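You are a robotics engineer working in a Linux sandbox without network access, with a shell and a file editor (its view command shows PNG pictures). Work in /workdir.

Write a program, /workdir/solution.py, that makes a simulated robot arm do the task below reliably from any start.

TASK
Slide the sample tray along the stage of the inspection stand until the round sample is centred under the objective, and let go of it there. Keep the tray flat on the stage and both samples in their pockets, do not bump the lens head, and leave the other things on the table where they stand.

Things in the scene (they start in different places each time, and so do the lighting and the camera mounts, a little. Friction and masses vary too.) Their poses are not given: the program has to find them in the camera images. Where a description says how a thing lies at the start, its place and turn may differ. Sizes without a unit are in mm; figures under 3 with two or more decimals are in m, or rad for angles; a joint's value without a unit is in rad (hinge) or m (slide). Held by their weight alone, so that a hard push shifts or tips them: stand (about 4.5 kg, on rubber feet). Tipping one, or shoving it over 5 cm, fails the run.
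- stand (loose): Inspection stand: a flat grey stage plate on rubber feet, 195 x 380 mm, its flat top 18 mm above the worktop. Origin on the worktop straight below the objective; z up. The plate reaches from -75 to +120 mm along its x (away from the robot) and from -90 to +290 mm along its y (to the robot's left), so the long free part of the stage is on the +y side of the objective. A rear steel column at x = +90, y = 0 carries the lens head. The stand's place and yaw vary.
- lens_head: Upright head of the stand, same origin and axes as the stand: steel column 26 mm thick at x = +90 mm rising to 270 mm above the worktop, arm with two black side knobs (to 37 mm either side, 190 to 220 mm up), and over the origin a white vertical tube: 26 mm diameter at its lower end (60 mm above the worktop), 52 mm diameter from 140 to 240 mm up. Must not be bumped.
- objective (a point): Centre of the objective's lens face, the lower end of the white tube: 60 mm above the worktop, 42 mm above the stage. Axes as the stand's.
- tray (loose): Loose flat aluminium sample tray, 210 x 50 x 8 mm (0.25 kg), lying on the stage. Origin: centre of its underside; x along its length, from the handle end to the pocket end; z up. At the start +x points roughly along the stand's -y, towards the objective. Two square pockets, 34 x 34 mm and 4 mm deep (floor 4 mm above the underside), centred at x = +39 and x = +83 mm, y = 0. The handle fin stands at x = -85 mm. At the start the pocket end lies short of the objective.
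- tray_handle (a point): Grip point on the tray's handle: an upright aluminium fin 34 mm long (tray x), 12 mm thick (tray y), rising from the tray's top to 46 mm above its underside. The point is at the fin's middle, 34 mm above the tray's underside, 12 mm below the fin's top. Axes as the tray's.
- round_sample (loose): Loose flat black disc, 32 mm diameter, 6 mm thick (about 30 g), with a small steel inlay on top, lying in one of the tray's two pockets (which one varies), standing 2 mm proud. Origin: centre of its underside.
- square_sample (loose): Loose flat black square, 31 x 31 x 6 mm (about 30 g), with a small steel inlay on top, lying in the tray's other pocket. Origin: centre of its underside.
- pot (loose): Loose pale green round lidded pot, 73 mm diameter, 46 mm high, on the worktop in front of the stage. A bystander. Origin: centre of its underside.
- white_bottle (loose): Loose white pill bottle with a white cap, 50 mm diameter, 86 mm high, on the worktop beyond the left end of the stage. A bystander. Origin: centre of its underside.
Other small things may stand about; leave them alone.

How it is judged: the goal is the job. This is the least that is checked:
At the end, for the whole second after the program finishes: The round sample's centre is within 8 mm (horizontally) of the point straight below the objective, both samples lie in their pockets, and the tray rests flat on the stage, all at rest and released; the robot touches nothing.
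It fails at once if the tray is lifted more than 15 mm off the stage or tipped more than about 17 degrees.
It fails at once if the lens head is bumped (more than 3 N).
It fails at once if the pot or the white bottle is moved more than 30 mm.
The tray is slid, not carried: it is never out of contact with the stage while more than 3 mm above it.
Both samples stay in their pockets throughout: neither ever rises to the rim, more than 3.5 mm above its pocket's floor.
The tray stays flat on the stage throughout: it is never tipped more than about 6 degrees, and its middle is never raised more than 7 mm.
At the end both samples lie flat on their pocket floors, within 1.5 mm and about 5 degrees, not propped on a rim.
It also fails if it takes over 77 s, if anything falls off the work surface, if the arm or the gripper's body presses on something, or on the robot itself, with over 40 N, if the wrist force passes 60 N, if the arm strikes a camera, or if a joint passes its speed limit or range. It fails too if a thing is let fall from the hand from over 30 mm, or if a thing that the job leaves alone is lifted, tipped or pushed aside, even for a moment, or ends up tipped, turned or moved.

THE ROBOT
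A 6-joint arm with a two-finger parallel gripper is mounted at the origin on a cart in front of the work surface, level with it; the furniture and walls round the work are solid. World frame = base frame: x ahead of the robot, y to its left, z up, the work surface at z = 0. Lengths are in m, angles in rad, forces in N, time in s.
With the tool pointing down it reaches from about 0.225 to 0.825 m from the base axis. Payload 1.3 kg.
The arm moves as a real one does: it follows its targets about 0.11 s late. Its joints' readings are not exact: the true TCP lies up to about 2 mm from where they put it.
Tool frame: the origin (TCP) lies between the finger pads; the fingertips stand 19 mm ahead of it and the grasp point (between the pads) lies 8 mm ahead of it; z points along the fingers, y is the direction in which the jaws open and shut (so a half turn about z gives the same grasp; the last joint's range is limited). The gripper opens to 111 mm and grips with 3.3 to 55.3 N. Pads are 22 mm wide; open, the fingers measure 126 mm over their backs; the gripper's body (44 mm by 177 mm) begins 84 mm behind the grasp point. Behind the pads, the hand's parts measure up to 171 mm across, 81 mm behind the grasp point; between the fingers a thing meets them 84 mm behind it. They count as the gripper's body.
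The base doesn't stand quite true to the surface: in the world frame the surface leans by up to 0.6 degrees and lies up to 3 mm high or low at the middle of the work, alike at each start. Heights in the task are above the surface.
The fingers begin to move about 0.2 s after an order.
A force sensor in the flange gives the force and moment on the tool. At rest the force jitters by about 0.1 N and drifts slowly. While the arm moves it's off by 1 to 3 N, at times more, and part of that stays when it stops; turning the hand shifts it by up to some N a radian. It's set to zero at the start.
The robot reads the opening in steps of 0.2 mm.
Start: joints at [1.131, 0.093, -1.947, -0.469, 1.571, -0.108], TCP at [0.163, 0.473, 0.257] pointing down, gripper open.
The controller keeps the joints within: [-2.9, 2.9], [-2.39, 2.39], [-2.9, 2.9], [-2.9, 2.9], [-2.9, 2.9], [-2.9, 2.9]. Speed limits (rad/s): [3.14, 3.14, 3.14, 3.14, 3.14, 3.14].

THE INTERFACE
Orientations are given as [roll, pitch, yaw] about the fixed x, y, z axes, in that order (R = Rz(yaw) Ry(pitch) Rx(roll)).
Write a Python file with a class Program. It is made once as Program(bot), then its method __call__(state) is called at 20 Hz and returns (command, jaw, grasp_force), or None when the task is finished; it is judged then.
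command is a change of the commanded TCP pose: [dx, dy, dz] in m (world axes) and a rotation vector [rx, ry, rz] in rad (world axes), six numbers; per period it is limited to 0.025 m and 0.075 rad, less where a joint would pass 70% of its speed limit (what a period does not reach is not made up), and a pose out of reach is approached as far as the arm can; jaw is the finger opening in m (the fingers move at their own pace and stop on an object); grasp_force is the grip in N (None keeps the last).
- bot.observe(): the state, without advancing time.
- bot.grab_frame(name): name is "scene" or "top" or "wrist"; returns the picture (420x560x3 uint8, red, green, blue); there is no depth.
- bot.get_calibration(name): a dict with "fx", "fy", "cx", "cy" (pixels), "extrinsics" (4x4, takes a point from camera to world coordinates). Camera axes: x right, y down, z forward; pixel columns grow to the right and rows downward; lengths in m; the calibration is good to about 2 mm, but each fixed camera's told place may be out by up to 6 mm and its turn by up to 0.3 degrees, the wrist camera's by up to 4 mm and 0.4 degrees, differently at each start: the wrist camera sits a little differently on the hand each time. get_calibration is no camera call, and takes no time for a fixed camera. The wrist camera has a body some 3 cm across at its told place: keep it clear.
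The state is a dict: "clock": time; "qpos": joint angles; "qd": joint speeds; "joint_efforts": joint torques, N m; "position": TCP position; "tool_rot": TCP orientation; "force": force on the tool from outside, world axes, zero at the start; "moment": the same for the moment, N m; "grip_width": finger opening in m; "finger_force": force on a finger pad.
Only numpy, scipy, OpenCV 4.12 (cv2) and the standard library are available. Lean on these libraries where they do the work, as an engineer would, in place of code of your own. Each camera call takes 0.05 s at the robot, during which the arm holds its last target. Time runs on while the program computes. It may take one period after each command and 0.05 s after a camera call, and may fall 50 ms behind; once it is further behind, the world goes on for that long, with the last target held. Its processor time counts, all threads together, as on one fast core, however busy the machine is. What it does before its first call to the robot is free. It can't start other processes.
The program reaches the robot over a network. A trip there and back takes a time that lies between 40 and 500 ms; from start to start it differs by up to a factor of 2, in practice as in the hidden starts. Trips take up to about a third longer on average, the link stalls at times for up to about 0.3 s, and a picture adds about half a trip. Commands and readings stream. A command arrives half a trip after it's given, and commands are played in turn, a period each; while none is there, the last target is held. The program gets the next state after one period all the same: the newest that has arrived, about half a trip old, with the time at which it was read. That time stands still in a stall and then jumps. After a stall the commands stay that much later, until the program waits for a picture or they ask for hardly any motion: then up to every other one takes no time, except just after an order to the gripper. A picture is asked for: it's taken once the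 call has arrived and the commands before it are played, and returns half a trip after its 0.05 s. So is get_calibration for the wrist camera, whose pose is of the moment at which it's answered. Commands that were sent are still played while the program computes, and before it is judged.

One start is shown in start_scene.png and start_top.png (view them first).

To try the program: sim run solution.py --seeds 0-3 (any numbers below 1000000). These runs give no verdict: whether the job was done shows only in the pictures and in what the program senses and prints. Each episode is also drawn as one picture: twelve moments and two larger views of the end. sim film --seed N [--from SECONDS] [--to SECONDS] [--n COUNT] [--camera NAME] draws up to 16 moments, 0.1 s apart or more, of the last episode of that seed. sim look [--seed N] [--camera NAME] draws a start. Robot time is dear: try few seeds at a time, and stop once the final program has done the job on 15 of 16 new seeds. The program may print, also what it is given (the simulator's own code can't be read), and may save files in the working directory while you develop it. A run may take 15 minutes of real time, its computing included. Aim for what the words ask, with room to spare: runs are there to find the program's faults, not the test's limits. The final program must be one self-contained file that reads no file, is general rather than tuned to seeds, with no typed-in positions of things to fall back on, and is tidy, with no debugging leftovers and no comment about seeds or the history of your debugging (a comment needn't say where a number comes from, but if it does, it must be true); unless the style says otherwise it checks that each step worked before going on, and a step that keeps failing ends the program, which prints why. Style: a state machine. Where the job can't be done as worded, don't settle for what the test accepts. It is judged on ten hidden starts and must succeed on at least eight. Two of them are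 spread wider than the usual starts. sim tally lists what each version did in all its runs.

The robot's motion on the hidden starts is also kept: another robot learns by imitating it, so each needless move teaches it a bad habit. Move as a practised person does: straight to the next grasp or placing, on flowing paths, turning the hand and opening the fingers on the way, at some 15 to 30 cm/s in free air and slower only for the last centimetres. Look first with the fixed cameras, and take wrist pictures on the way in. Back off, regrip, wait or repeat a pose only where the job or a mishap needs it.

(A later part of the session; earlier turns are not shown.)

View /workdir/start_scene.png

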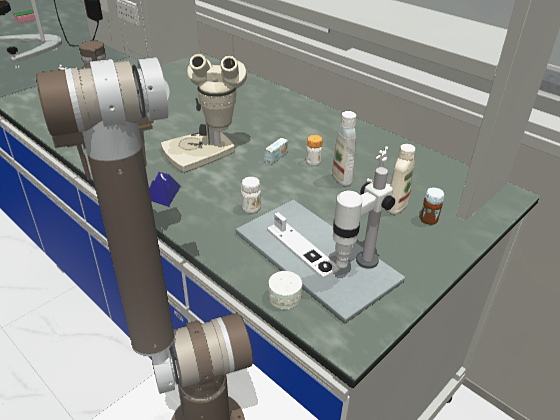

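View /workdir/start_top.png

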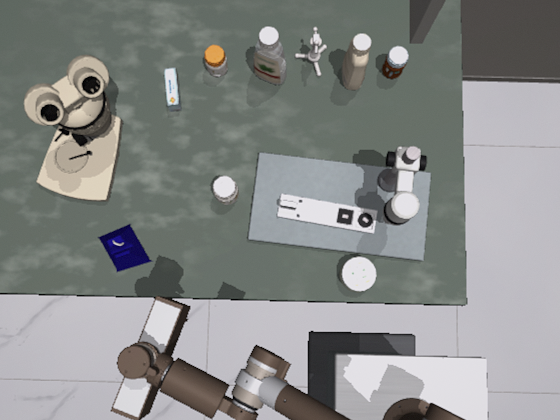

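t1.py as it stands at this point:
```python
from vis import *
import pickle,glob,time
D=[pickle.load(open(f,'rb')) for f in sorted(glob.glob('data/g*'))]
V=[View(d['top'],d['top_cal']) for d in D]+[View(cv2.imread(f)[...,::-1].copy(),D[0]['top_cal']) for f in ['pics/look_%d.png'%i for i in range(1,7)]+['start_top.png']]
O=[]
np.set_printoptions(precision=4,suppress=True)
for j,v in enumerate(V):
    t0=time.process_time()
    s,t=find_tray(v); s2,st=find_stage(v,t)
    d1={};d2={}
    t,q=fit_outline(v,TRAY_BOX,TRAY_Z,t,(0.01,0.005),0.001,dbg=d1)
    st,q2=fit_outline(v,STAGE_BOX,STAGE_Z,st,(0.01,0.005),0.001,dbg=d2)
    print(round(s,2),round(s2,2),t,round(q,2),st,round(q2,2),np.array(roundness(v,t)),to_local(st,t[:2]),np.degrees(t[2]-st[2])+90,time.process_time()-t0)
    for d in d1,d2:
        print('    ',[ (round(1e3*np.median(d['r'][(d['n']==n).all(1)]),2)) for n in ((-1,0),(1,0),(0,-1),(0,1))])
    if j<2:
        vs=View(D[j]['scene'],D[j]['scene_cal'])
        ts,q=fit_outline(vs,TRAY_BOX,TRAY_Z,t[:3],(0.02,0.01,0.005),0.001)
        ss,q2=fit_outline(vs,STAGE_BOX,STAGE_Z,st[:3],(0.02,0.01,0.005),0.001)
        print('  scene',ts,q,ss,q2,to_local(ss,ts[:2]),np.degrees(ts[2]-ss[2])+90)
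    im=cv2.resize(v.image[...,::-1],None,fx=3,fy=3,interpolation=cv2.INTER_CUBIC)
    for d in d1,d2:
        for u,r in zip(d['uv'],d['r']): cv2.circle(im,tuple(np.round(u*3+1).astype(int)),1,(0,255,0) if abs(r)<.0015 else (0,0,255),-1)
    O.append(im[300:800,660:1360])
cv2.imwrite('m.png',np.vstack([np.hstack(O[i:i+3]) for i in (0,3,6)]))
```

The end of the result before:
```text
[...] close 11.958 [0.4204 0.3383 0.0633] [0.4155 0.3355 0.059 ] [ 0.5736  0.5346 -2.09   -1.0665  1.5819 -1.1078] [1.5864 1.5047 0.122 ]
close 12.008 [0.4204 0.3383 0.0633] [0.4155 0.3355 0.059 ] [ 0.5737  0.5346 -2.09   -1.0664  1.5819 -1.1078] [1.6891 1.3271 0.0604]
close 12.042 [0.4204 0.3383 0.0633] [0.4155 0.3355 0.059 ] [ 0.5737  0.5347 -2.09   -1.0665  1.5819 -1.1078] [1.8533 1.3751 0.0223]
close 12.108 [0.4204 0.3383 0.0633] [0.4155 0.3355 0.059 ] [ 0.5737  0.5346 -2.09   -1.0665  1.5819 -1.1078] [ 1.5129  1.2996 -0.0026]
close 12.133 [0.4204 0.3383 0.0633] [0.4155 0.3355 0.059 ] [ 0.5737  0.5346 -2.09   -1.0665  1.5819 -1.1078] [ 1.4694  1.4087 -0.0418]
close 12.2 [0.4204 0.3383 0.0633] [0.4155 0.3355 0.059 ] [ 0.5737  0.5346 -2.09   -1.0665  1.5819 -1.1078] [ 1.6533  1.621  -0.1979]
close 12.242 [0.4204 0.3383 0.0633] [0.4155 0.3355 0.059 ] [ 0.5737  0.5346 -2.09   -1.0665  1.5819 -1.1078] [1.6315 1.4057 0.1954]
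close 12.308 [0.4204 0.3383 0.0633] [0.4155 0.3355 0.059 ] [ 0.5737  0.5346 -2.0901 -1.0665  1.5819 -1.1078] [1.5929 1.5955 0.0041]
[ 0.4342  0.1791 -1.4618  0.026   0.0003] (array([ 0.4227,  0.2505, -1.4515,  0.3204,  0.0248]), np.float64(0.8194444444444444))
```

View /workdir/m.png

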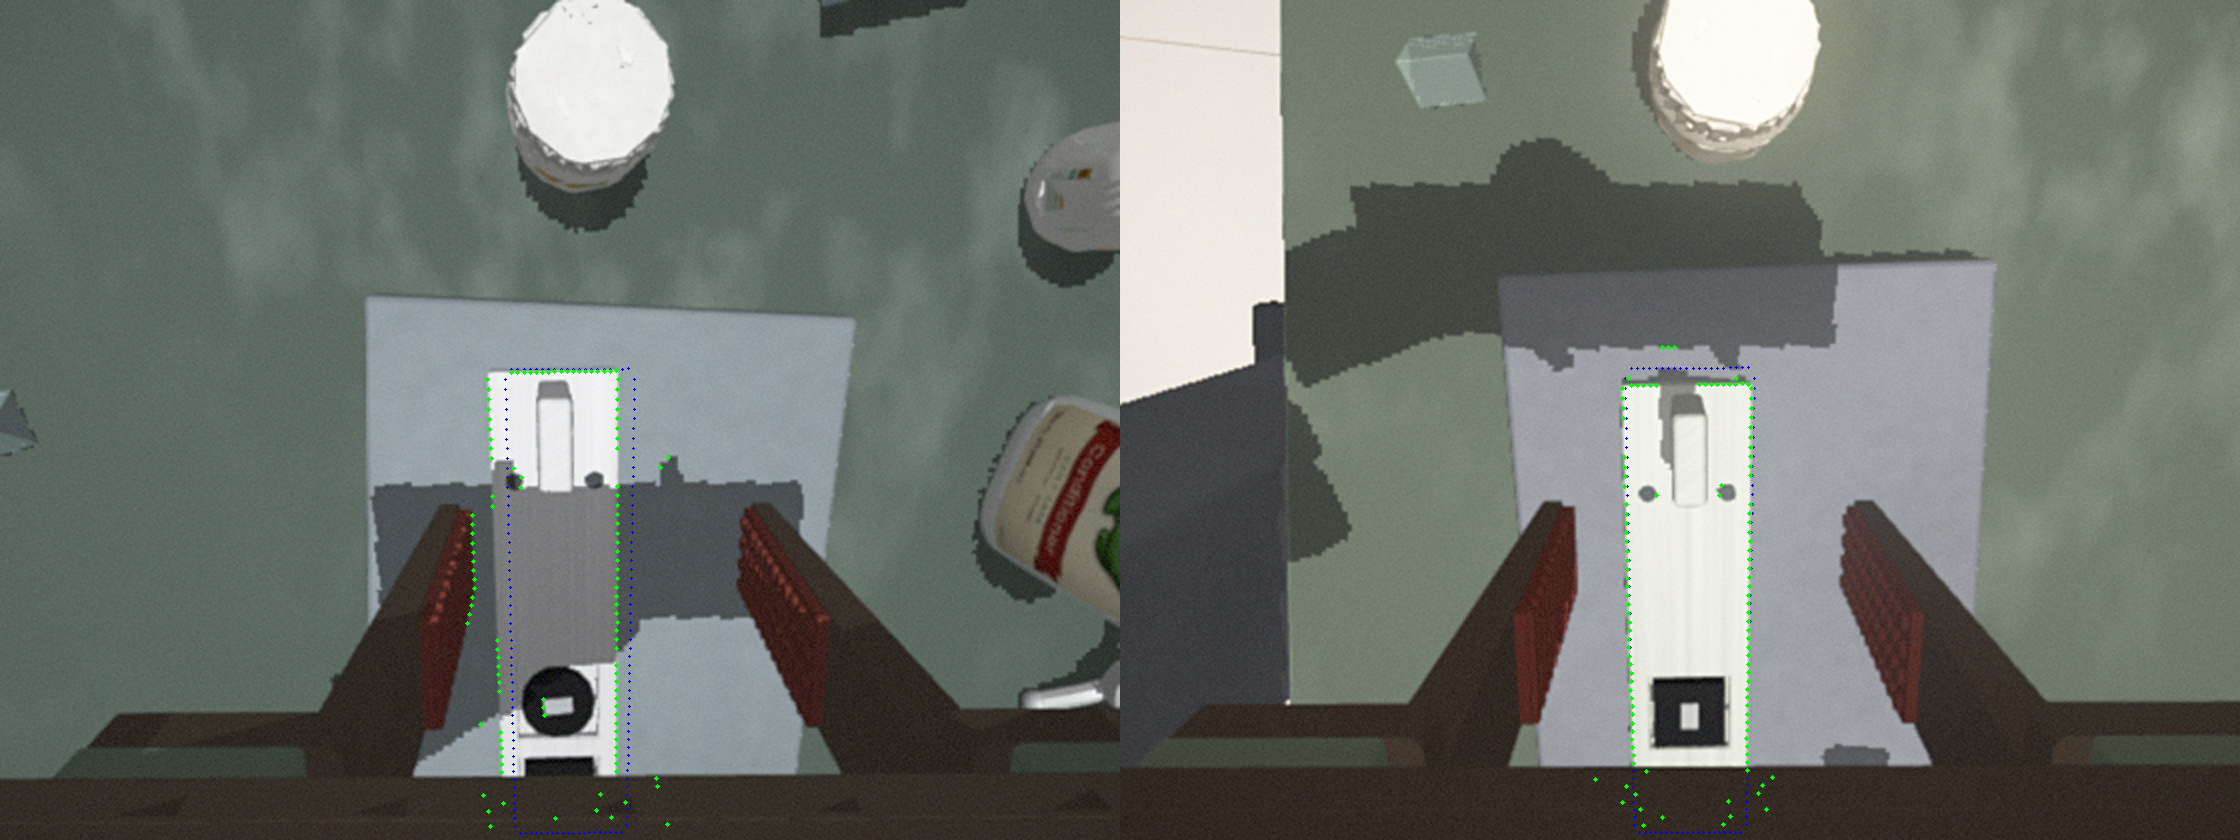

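```bash
cd /workdir; cat > solution.py <<'E'
"""Slide the sample tray along the stage until the round sample is under the objective.

The top camera finds the stage, the tray and the round sample. One wrist picture on the way
in places the handle relative to the fingers. The hand then grips the handle, slides the tray
in one stroke, checks the centring with a fixed camera, lets go and rises.

Planar poses are arrays [x, y, yaw]; units are m, rad, N and s.
"""
from dataclasses import dataclass
from enum import Enum, auto

import cv2
import numpy as np
from scipy.interpolate import BPoly
from scipy.ndimage import gaussian_filter1d, map_coordinates
from scipy.optimize import least_squares
from scipy.spatial.transform import Rotation, Slerp

# The things, in their own frames; heights are above the worktop.
STAGE_BOX = (-0.075, 0.120, -0.090, 0.290)
STAGE_Z = 0.018
STAGE_BEVEL = 0.0013
TRAY_BOX = (-0.105, 0.105, -0.025, 0.025)
TRAY_Z = STAGE_Z + 0.008
POCKETS = np.array([[0.039, 0.0], [0.083, 0.0]])
SAMPLE_RADIUS = 0.016
SAMPLE_Z = TRAY_Z + 0.001  # halfway up the part that stands proud
HANDLE = np.array([-0.085, 0.0])
HANDLE_Z = STAGE_Z + 0.034
HANDLE_THICKNESS = 0.012

# The robot.
PERIOD = 0.05
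START_POSITION = (0.163, 0.473, 0.257)
START_YAW = 1.239
FINGERTIP_AHEAD = 0.019
GRASP_POINT_AHEAD = 0.008
SEARCH_CENTRE, SEARCH_REACH = (0.5, 0.15), 0.38  # the part of the worktop that is searched

# The motion.
GRASP_Z = HANDLE_Z + GRASP_POINT_AHEAD - 0.002
HOVER_Z = 0.15
APPROACH_JAW = 0.056
RELEASE_JAW = 0.045
GRIP_FORCE = 15.0
FREE_SPEED, NEAR_SPEED, SLIDE_SPEED = 0.28, 0.18, 0.11
RAMP_TIME = 0.45
MAX_SKEW = np.radians(10)  # of the tray to the stage's length, at the end of the slide

# The checks.
FORCE_LIMIT = 20.0
MIN_SUPPORT = 0.3
CENTRED, ACCEPTED = 0.003, 0.005  # with the tray in hand, and after letting go
FINGER_TIMEOUT = 3.0
MAX_TRIES = 3


# ---------------------------------------------------------------- planar geometry

def rot2(angle):
    return np.array([[np.cos(angle), -np.sin(angle)], [np.sin(angle), np.cos(angle)]])


def to_world(pose, points):
    return np.asarray(points) @ rot2(pose[2]).T + pose[:2]


def to_local(pose, points):
    return (np.asarray(points) - pose[:2]) @ rot2(pose[2])


def compose(frame, pose):
    """World pose of a pose given in frame."""
    return np.r_[to_world(frame, pose[:2]), frame[2] + pose[2]]


def relative(frame, pose):
    """A world pose as seen from frame."""
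    return np.r_[to_local(frame, pose[:2]), pose[2] - frame[2]]


def pointing_down(yaw):
    return Rotation.from_euler("xyz", [np.pi, 0.0, yaw])


def tool_transform(state):
    transform = np.eye(4)
    transform[:3, :3] = Rotation.from_euler("xyz", state["tool_rot"]).as_matrix()
    transform[:3, 3] = state["position"]
    return transform


# ---------------------------------------------------------------- edge models

RED, BLUE = 0, 2


@dataclass
class Outline:
    """Edge points of a thing, as rows [x, y, z, nx, ny] with n pointing from bright to dark."""
    rows: np.ndarray
    channel: int

    @property
    def points(self):
        return self.rows[:, :2]

    @property
    def heights(self):
        return self.rows[:, 2]

    @property
    def normals(self):
        return self.rows[:, 3:]


def segment(start, end, z, normal, step):
    count = max(round(np.linalg.norm(np.subtract(end, start)) / step), 3)
    points = np.linspace(start, end, count + 2)[1:-1]
    return np.c_[points, np.tile([z, *normal], (count, 1))]


def rectangle(box, z, step):
    x0, x1, y0, y1 = box
    return np.vstack([segment((x0, y0), (x0, y1), z, (-1, 0), step),
                      segment((x1, y0), (x1, y1), z, (1, 0), step),
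                      segment((x0, y0), (x1, y0), z, (0, -1), step),
                      segment((x0, y1), (x1, y1), z, (0, 1), step)])


def stage_outline():
    top_face = np.add(STAGE_BOX, STAGE_BEVEL * np.array([1, -1, 1, -1]))
    return Outline(rectangle(top_face, STAGE_Z, 0.004), BLUE)


def tray_outline(round_pocket=None):
    """The tray's rim and its black samples; both count as discs until they are told apart."""
    parts = [rectangle(TRAY_BOX, TRAY_Z, 0.003)]
    angles = np.linspace(0, 2 * np.pi, 32, endpoint=False)
    radial = np.c_[np.cos(angles), np.sin(angles)]
    for index, centre in enumerate(POCKETS):
        if round_pocket in (None, index):
            heights = np.full(len(angles), SAMPLE_Z)
            parts.append(np.c_[centre + SAMPLE_RADIUS * radial, heights, -radial])
    return Outline(np.vstack(parts), RED)


def handle_end_outline():
    """The half of the tray's rim that the hand does not hide from the wrist camera."""
    rows = rectangle(TRAY_BOX, TRAY_Z, 0.002)
    return Outline(rows[rows[:, 0] < 0.02], RED)


def fingertip_outline(state):
    """The inner edges of the two dark fingertips, about the TCP, with the tool pointing down."""
    z = state["position"][2] - FINGERTIP_AHEAD
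    half = state["grip_width"] / 2
    return Outline(np.vstack([segment((-0.008, side * half), (0.008, side * half), z, (0, side), 0.001)
                              for side in (-1, 1)]), BLUE)


# ---------------------------------------------------------------- vision

class View:
    """One calibrated picture. It works on log brightness, so edges look alike in shadow."""

    def __init__(self, image, calibration, extrinsics=None):
        if extrinsics is None:
            extrinsics = calibration["extrinsics"]
        intrinsics = np.array([[calibration["fx"], 0, calibration["cx"]],
                               [0, calibration["fy"], calibration["cy"]], [0, 0, 1]])
        self.projection = intrinsics @ np.linalg.inv(extrinsics)[:3]
        self.channels = cv2.split(np.log(image.astype(np.float32) + 20))

    def sample(self, channel, xy, z):
        """Log brightness at world points; NaN outside the picture."""
        p = self.projection
        uvw = xy @ p[:, :2].T + np.asarray(z)[..., None] * p[:, 2] + p[:, 3]
        pixels = [uvw[..., 1] / uvw[..., 2], uvw[..., 0] / uvw[..., 2]]
        return map_coordinates(self.channels[channel], pixels, order=1, cval=np.nan)

    def plan(self, channel, frame, z, cells, cell):
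        """The plane at height z seen from above, out to `cells` cells each way from frame."""
        grid = np.eye(3)
        grid[:2, :2] = rot2(frame[2]) * cell
        grid[:2, 2] = to_world(frame, [-cells * cell] * 2)
        p = self.projection
        homography = np.c_[p[:, :2], p[:, 2] * z + p[:, 3]] @ grid
        return cv2.warpPerspective(self.channels[channel], homography, (2 * cells + 1,) * 2,
                                   flags=cv2.INTER_LINEAR | cv2.WARP_INVERSE_MAP,
                                   borderMode=cv2.BORDER_REPLICATE)

    def search(self, outline, guess, reach, turns=(0.0,), cell=0.002):
        """The pose within reach of guess at which most of the outline lies on edges."""
        index = np.round(outline.points / cell).astype(int)
        low, high = index.min(axis=0), index.max(axis=0)
        kernel = np.zeros((*(high - low + 1)[::-1], 2), np.float32)
        np.add.at(kernel, tuple((index - low).T[::-1]), -outline.normals)
        middle = (low + high) / 2 * cell
        margin = round(reach / cell)
        cells = margin + int((high - low).max()) // 2 + 1
        crop = cells - margin - (high - low + 1) // 2
        origin = (crop - cells - low) * cell + middle
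        best_score, best_pose = -np.inf, None
        for turn in turns:
            frame = np.r_[to_world(guess, middle), guess[2] + turn]
            plan = self.plan(outline.channel, frame, outline.heights[0], cells, cell)
            plan = plan[crop[1]:len(plan) - crop[1], crop[0]:len(plan) - crop[0]]
            slope = np.dstack([cv2.Sobel(plan, -1, 1, 0), cv2.Sobel(plan, -1, 0, 1)])
            slope /= np.hypot(np.hypot(slope[..., 0], slope[..., 1]), 0.4)[..., None]
            _, score, _, place = cv2.minMaxLoc(cv2.matchTemplate(slope, kernel, cv2.TM_CCORR))
            if score > best_score:
                best_score = score
                best_pose = np.r_[to_world(frame, origin - middle + np.multiply(place, cell)), frame[2]]
        return best_pose

    def edges(self, outline, pose, reach):
        """World place of the sharpest darkening along each normal, and which of them are real."""
        offsets, step = np.linspace(-reach, reach, 33, retstep=True)
        lines = outline.points[:, None] + outline.normals[:, None] * offsets[:, None]
        profiles = self.sample(outline.channel, to_world(pose, lines), outline.heights[:, None])
        profiles = np.exp(np.nan_to_num(profiles - profiles.mean(axis=1, keepdims=True)))
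        blur = 0.0008 / step
        drop = -blur * gaussian_filter1d(profiles, blur, axis=1, order=1, mode="nearest")
        peak = drop.argmax(axis=1)
        inner = np.clip(peak, 1, len(offsets) - 2)
        before, at, after = (drop[np.arange(len(peak)), inner + k] for k in (-1, 0, 1))
        found = (peak == inner) & (at > 0.015)
        offset = offsets[inner] + step / 2 * (before - after) / np.minimum(before - 2 * at + after, -1e-9)
        return to_world(pose, outline.points + outline.normals * offset[:, None]), found

    def fit(self, outline, guess, reaches=(0.005, 0.004)):
        """Refine a pose on the edges near it. Returns it and which outline points agree with it."""
        values = np.r_[guess, 0.0]  # the last one lets the outline grow or shrink a little
        for reach in reaches:
            edges, found = self.edges(outline, values[:3], reach)

            def misfit(v):
                return np.sum((to_local(v, edges) - outline.points) * outline.normals, axis=1) - v[3]

            def residuals(v):
                return np.r_[misfit(v)[found], 0.05 * (v[:2] - guess[:2]), 0.01 * (v[2] - guess[2]), v[3]]

            values = least_squares(residuals, values, loss="soft_l1", f_scale=0.0005,
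                                   x_scale=[1e-3, 1e-3, 1e-2, 1e-3]).x
        return values[:3], found & (np.abs(misfit(values)) < 0.0015)

    def locate(self, name, outline, guess, reach, turns=(0.0,), cell=0.002):
        """Search, then fit; enough edges must agree to fix the thing along both of its axes."""
        pose, agree = self.fit(outline, self.search(outline, guess, reach, turns, cell))
        weights = outline.normals ** 2
        support = np.min(weights[agree].sum(axis=0) / weights.sum(axis=0))
        if support < MIN_SUPPORT:
            raise NotSeen(f"the {name} is not clear in the picture (edge support {support:.2f})")
        return pose


class NotSeen(Exception):
    """A picture does not show what was looked for."""


def turns_up_to(limit, step):
    return np.radians(np.arange(-limit, limit + step / 2, step))


def find_round_pocket(view, tray):
    """The pocket whose corners are bare: the square sample fills its own."""
    corners = 0.0135 * np.array([[1, 1], [1, -1], [-1, 1], [-1, -1]])
    sides = 0.012 * np.array([[1, 0], [-1, 0], [0, 1], [0, -1]])
    bare = [np.mean(view.sample(RED, to_world(tray, centre + corners), SAMPLE_Z)
                    - view.sample(RED, to_world(tray, centre + sides), SAMPLE_Z)) for centre in POCKETS]
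    if not abs(bare[0] - bare[1]) > 0.2:
        raise NotSeen("the round sample cannot be told from the square one")
    return int(np.argmax(bare))


def survey(view):
    """Stand pose, tray pose and the round sample's pocket, with no earlier knowledge of them."""
    tray = view.locate("tray", tray_outline(), np.r_[SEARCH_CENTRE, -np.pi / 2], SEARCH_REACH,
                       turns_up_to(51, 3), cell=0.003)
    stand_in_tray = np.array([0.15, 0.0, np.pi / 2])
    stand = view.locate("stage", stage_outline(), compose(tray, stand_in_tray), 0.10,
                        turns_up_to(25, 1), cell=0.003)
    return stand, tray, find_round_pocket(view, tray)


def measure_tray_on_stand(view, stand, tray, round_pocket):
    """The tray's pose in the stand's frame. Both come from one picture, so camera errors cancel."""
    seen_stand = view.locate("stage", stage_outline(), stand, 0.03, turns_up_to(1, 1))
    expected = compose(seen_stand, relative(stand, tray))
    seen_tray = view.locate("tray", tray_outline(round_pocket), expected, 0.02, turns_up_to(6, 1.5))
    return relative(seen_stand, seen_tray)


def measure_tray_from_wrist(view, state, tray):
    """The tray's pose, less the sideways camera error that the fingertips in the picture reveal."""
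    seen = view.locate("tray", handle_end_outline(), tray, 0.025, turns_up_to(3, 1.5), cell=0.0015)
    hand = np.r_[state["position"][:2], state["tool_rot"][2]]
    seen_hand, agree = view.fit(fingertip_outline(state), hand, reaches=(0.008, 0.004))
    if agree.mean() > 0.7:
        seen[:2] -= rot2(hand[2]) @ [0.0, to_local(hand, seen_hand[:2])[1]]
    return seen


# ---------------------------------------------------------------- the state machine

class Step(Enum):
    SURVEY = auto()
    APPROACH = auto()
    SIGHT = auto()
    DESCEND = auto()
    GRIP = auto()
    SLIDE = auto()
    CHECK = auto()
    RELEASE = auto()
    RISE = auto()
    VERIFY = auto()
    DONE = auto()


class Abort(Exception):
    """The job cannot be finished."""


class Program:
    """Each step is a method that yields its commands, if any, and returns the next step."""

    def __init__(self, bot):
        self.bot = bot
        self.state = None
        # The commanded pose. The readings at the start lie some mm from it.
        self.position = np.array(START_POSITION)
        self.rotation = pointing_down(START_YAW)
        self.jaw = APPROACH_JAW
        self.stand = self.tray = self.round_pocket = None
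        self.wrist_calibration = self.hand_eye = None
        self.failures = dict.fromkeys(Step, 0)
        self.step = Step.SURVEY
        self.commands = self.run()

    def __call__(self, state):
        self.state = state
        return next(self.commands, None)

    def run(self):
        looks = {Step.SURVEY: self.survey, Step.SIGHT: self.sight, Step.CHECK: self.check,
                 Step.VERIFY: self.verify}
        moves = {Step.APPROACH: self.approach, Step.DESCEND: self.descend, Step.GRIP: self.grip,
                 Step.SLIDE: self.slide, Step.RELEASE: self.release, Step.RISE: self.rise}
        try:
            while self.step is not Step.DONE:
                if self.step in looks:
                    self.step = looks[self.step]()
                else:
                    self.step = yield from moves[self.step]()
        except Abort as reason:
            print(f"Gave up in {self.step.name}: {reason}")

    def failed(self, reason, recovery):
        """Count a failure of the current step and name the step that recovers from it."""
        self.failures[self.step] += 1
        if self.failures[self.step] >= MAX_TRIES:
            raise Abort(reason)
        print(f"{self.step.name}: {reason}; going on with {recovery.name}")
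        return recovery

    # -------- steps

    def survey(self):
        try:
            self.stand, self.tray, self.round_pocket = survey(self.look("top"))
        except NotSeen as reason:
            return self.failed(reason, Step.SURVEY)
        self.wrist_calibration = self.bot.get_calibration("wrist")
        self.hand_eye = np.linalg.inv(tool_transform(self.bot.observe())) @ self.wrist_calibration["extrinsics"]
        return Step.APPROACH

    def approach(self):
        hover, rotation = self.over_handle(HOVER_Z)
        above = np.r_[hover[:2], max(self.position[2], HOVER_Z)]
        self.jaw = APPROACH_JAW
        if not (yield from self.move([above, hover], rotation, FREE_SPEED)):
            raise Abort("the hand met something on its way to the tray")
        yield from self.hold(0.1)
        return Step.SIGHT

    def sight(self):
        image = self.bot.grab_frame("wrist")
        state = self.bot.observe()
        view = View(image, self.wrist_calibration, tool_transform(state) @ self.hand_eye)
        try:
            tray = measure_tray_from_wrist(view, state, self.tray)
        except NotSeen as reason:
            return self.failed(reason, Step.SIGHT)
        # The shift is the top camera's error, so it holds for the stand as well.
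        shift = np.r_[to_world(tray, HANDLE) - to_world(self.tray, HANDLE), 0.0]
        self.tray, self.stand = self.tray + shift, self.stand + shift
        return Step.DESCEND

    def descend(self):
        grasp, rotation = self.over_handle(GRASP_Z)
        above = np.r_[grasp[:2], (self.position[2] + GRASP_Z) / 2]
        if not (yield from self.move([above, grasp], rotation, NEAR_SPEED)):
            return self.failed("the fingers met something on the way down", Step.RISE)
        return Step.GRIP

    def grip(self):
        self.jaw = 0.0
        yield from self.wait_until(lambda s: s["finger_force"] > GRIP_FORCE / 2 or s["grip_width"] < 0.004)
        width = self.state["grip_width"]
        if abs(width - HANDLE_THICKNESS) > 0.004:
            return self.failed(f"the fingers closed to {width * 1e3:.1f} mm, not on the handle", Step.RELEASE)
        return Step.SLIDE

    def slide(self):
        along_stage = self.stand[2] - np.pi / 2
        yaw = along_stage + np.clip(self.tray[2] - along_stage, -MAX_SKEW, MAX_SKEW)
        goal = np.r_[self.stand[:2] - rot2(yaw) @ POCKETS[self.round_pocket], yaw]
        stroke = np.r_[to_world(goal, HANDLE) - to_world(self.tray, HANDLE), 0.0]
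        turn = Rotation.from_rotvec([0.0, 0.0, yaw - self.tray[2]])
        start = self.position
        arrived = yield from self.move([start + stroke], turn * self.rotation, SLIDE_SPEED)
        if not arrived:
            self.tray[:2] += (self.position - start)[:2]
            return self.failed("the tray met resistance", Step.RELEASE)
        self.tray = goal
        yield from self.hold(0.1)
        return Step.CHECK

    def check(self):
        try:
            error = self.measure_error()
        except NotSeen as reason:
            return self.failed(reason, Step.RELEASE)
        if error > CENTRED:
            return self.failed(f"the sample is {error * 1e3:.1f} mm off centre", Step.SLIDE)
        return Step.RELEASE

    def release(self):
        self.jaw = RELEASE_JAW
        if not (yield from self.wait_until(lambda s: s["grip_width"] > HANDLE_THICKNESS + 0.004)):
            return self.failed("the fingers did not open", Step.RELEASE)
        return Step.RISE

    def rise(self):
        if not (yield from self.move([np.r_[self.position[:2], HOVER_Z]], self.rotation, NEAR_SPEED)):
            raise Abort("the hand caught on something as it rose")
        return Step.VERIFY

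    def verify(self):
        try:
            error = self.measure_error()
        except NotSeen as reason:
            return self.failed(reason, Step.VERIFY)
        if error > ACCEPTED:
            return self.failed(f"the sample lies {error * 1e3:.1f} mm off centre", Step.APPROACH)
        print(f"Done: the round sample is {error * 1e3:.1f} mm from the objective's axis.")
        return Step.DONE

    # -------- sensing

    def look(self, camera):
        return View(self.bot.grab_frame(camera), self.bot.get_calibration(camera))

    def measure_error(self):
        """Update the tray's pose from a fixed camera; return how far the sample is off centre."""
        reasons = []
        for camera in ("scene", "top"):
            try:
                on_stand = measure_tray_on_stand(self.look(camera), self.stand, self.tray, self.round_pocket)
            except NotSeen as reason:
                reasons.append(f"{camera} camera: {reason}")
                continue
            self.tray = compose(self.stand, on_stand)
            return np.linalg.norm(to_world(on_stand, POCKETS[self.round_pocket]))
        raise NotSeen("; ".join(reasons))

    # -------- motion

    def over_handle(self, z):
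        """Tool pose over the handle, with the wrist camera on the side away from the lens head."""
        return np.r_[to_world(self.tray, HANDLE), z], pointing_down(self.tray[2] + np.pi)

    def command(self, position, rotation):
        change = np.r_[position - self.position, (rotation * self.rotation.inv()).as_rotvec()]
        self.position, self.rotation = position, rotation
        return change, self.jaw, GRIP_FORCE

    def move(self, controls, rotation, speed):
        """Follow a Bezier curve with smooth ramps. Returns False if a force stops the move."""
        curve = BPoly(np.array([self.position, *controls])[:, None], [0, 1])(np.linspace(0, 1, 100))
        distance = np.r_[0, np.cumsum(np.linalg.norm(np.diff(curve, axis=0), axis=1))]
        periods = round((distance[-1] / speed + RAMP_TIME) / PERIOD)
        time = (np.arange(periods) + 0.5) * PERIOD
        pace = np.sin(np.pi / 2 * np.minimum(np.minimum(time, time[::-1]) / RAMP_TIME, 1)) ** 2
        turning = Slerp([0, 1], Rotation.concatenate([self.rotation, rotation]))
        resting_force = self.state["force"]
        for share in np.minimum(np.cumsum(pace) / pace.sum(), 1):
            if np.linalg.norm(self.state["force"] - resting_force) > FORCE_LIMIT:
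                return False
            position = np.array([np.interp(share * distance[-1], distance, axis) for axis in curve.T])
            yield self.command(position, turning(share))
        return True

    def hold(self, duration):
        for _ in range(round(duration / PERIOD)):
            yield self.command(self.position, self.rotation)

    def wait_until(self, condition):
        """Hold still until the state meets the condition. Returns False if it never does."""
        for _ in range(round(FINGER_TIMEOUT / PERIOD)):
            if condition(self.state):
                return True
            yield self.command(self.position, self.rotation)
        return False
E
cat > t3.py <<'E'
from solution import *
import pickle,glob,time
np.set_printoptions(precision=4,suppress=True,linewidth=200)
_fit=View.fit
def fit(s,o,g,**k):
    p,a=_fit(s,o,g,**k); w=o.normals**2
    print('     fit n=%d'%len(a),'moved',relative(g,p),'support',w[a].sum(0)/np.maximum(w.sum(0),1e-9)); return p,a
View.fit=fit
D=[pickle.load(open(f,'rb')) for f in sorted(glob.glob('data/p*'))]
for d in D:
    t0=time.process_time()
    st,tr,k=survey(View(d['start']['top'],d['start']['top_cal'])); print(st,tr,k,relative(st,tr),time.process_time()-t0)
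    print('scene',measure_tray_on_stand(View(d['start']['scene'],d['start']['scene_cal']),st,tr,k))
    he=np.linalg.inv(tool_transform(d['start']['st']))@d['start']['wrist_cal']['extrinsics']
    s=d['view']['wrist_st'];t0=time.process_time()
    print('wrist',measure_tray_from_wrist(View(d['view']['wrist'],d['view']['wrist_cal'],tool_transform(s)@he),s,tr),time.process_time()-t0)
for f in ['pics/look_%d.png'%i for i in range(1,7)]+['start_top.png']:
    st,tr,k=survey(View(cv2.imread(f)[...,::-1].copy(),D[0]['start']['top_cal'])); print(f,st,tr,k,relative(st,tr))
L=D[0]['log']
for ph,s,p in L:
    if ph in('close','open'): print(ph,round(s['clock'],2),s['grip_width'],s['finger_force'])
E
python3 t3.py
```

```text
     fit n=238 moved [0.0001 0.0008 0.0152] support [0.8716 0.933 ]
     fit n=284 moved [-0.003  -0.002  -0.0071] support [0.9043 1.    ]
[ 0.5236  0.1259 -0.149 ] [ 0.554   0.2829 -1.6603] 0 [ 0.0068  0.1598 -1.5114] 1.168408257
     fit n=284 moved [-0.0017 -0.0003 -0.0032] support [0.6755 0.6562]
     fit n=206 moved [-0.0011  0.0006 -0.0023] support [0.4897 0.9136]
scene [ 0.0072  0.1609 -1.5136]
     fit n=151 moved [-0.0007 -0.0005 -0.0178] support [1.     0.9603]
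     fit n=32 moved [-0.     -0.0014 -0.0323] support [0.     0.9062]
wrist [ 0.5471  0.2819 -1.6519] 0.055018634999999705
     fit n=238 moved [-0.0002  0.0006  0.005 ] support [0.9019 0.9446]
     fit n=284 moved [-0.0027  0.0009 -0.0101] support [0.9043 0.9583]
[0.4574 0.0406 0.1346] [ 0.4341  0.1795 -1.4611] 1 [-0.0045  0.1408 -1.5956] 1.0736421900000002
     fit n=284 moved [-0.002   0.0007 -0.0044] support [0.8032 1.    ]
     fit n=206 moved [ 0.0011  0.0007 -0.0018] support [0.4789 0.8273]
scene [-0.0038  0.1397 -1.5974]
     fit n=151 moved [ 0.0002 -0.0003  0.0046] support [1. 1.]
     fit n=32 moved [ 0.      0.0027 -0.0025] support [0.     0.9688]
wrist [ 0.4374  0.1713 -1.4565] 0.053481513999999564
     fit n=238 moved [0.0001 0.0008 0.0152] support [0.882  0.9348]
     fit n=284 moved [-0.003  -0.002  -0.0072] support [0.9043 1.    ]
pics/look_1.png [ 0.5236  0.1259 -0.149 ] [ 0.554   0.283  -1.6603] 0 [ 0.0067  0.1598 -1.5113]
     fit n=238 moved [-0.0003 -0.0001  0.0266] support [0.8479 0.9421]
     fit n=284 moved [-0.002   0.0007 -0.0104] support [0.9149 0.9583]
pics/look_2.png [0.4979 0.0571 0.1559] [ 0.471   0.1956 -1.4394] 1 [-0.0051  0.141  -1.5954]
     fit n=238 moved [-0.0007 -0.0015  0.0027] support [0.7921 0.9577]
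     fit n=284 moved [-0.0014 -0.0001 -0.0063] support [0.9149 0.9792]
pics/look_3.png [ 0.5293  0.0753 -0.0909] [ 0.5455  0.2269 -1.7776] 0 [ 0.0024  0.1524 -1.6867]
     fit n=238 moved [ 0.0003 -0.0014  0.0054] support [0.8886 0.9323]
     fit n=284 moved [ 0.0006 -0.002   0.0022] support [0.9043 0.9792]
pics/look_4.png [0.5524 0.1146 0.0425] [ 0.5372  0.2559 -1.6178] 0 [-0.0092  0.1418 -1.6603]
     fit n=238 moved [-0.0007 -0.0005 -0.0239] support [0.9022 0.9619]
     fit n=284 moved [ 0.0003  0.0004 -0.0021] support [0.9149 0.9792]
pics/look_5.png [ 0.5466  0.1208 -0.0958] [ 0.5624  0.2593 -1.7517] 1 [ 0.0025  0.1394 -1.656 ]
     fit n=238 moved [-0.0011 -0.0007 -0.007 ] support [0.6163 0.9496]
     fit n=284 moved [-0.0019 -0.0032 -0.003 ] support [0.5638 0.4896]
pics/look_6.png [ 0.5374  0.0389 -0.0449] [ 0.5293  0.186  -1.7349] 0 [-0.0146  0.1465 -1.69  ]
     fit n=238 moved [-0.0002 -0.0007 -0.0176] support [0.5799 0.9345]
     fit n=284 moved [-0.0003  0.0015  0.004 ] support [0.9309 0.6771]
start_top.png [ 0.4467  0.0862 -0.1183] [ 0.4639  0.2137 -1.7454] 1 [ 0.002   0.1286 -1.6271]
close 10.38 0.059994 0.0
close 10.43 0.059994 0.0
close 10.48 0.059994 0.0
close 10.53 0.059994 0.0
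close 10.58 0.059994 0.0
close 10.62 0.059994 0.0
close 10.68 0.059994 0.0
close 10.73 0.059994 0.0
close 10.78 0.059994 0.0
close 10.82 0.059994 0.0
close 10.88 0.059994 0.0
close 10.93 0.059994 0.0
close 10.98 0.057368 0.0
close 11.03 0.052520000000000004 0.0
close 11.08 0.044036 0.0
close 11.12 0.037572 0.0
close 11.17 0.031108 0.0
close 11.22 0.021816000000000002 0.0
close 11.28 0.013938 0.0
close 11.32 0.00606 0.0
close 11.38 0.001818 0.0
close 11.42 0.000808 0.0
close 11.46 0.000404 0.0
close 11.53 0.000404 0.0
close 11.58 0.000404 0.0
close 11.62 0.000404 0.0
close 11.68 0.000404 0.0
close 11.72 0.000404 0.0
close 11.78 0.000404 0.0
close 11.82 0.000404 0.0
open 21.75 0.000404 0.12434439282515086
open 21.81 0.000404 0.1435994492203463
open 21.87 0.000404 0.15659175100154243
open 21.92 0.000404 0.17644866777118295
open 21.96 0.000404 0.1761585587519221
open 22.0 0.000404 0.18337787711061537
open 22.05 0.000404 0.18809260855661591
open 22.12 0.000404 0.1947664161235707
open 22.16 0.000404 0.20247952862064267
open 22.21 0.000404 0.1921617316281754
open 22.25 0.000404 0.2061265248539712
open 22.31 0.000404 0.19716883071509983
open 22.36 0.00101 0.11449575526057743
open 22.42 0.006868 0.16608125413767993
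open 22.46 0.012726 0.16527137795492308
open 22.51 0.0202 0.0
open 22.57 0.02929 0.0
open 22.62 0.03737 0.0
open 22.67 0.044844 0.0
open 22.71 0.047874 0.0
```

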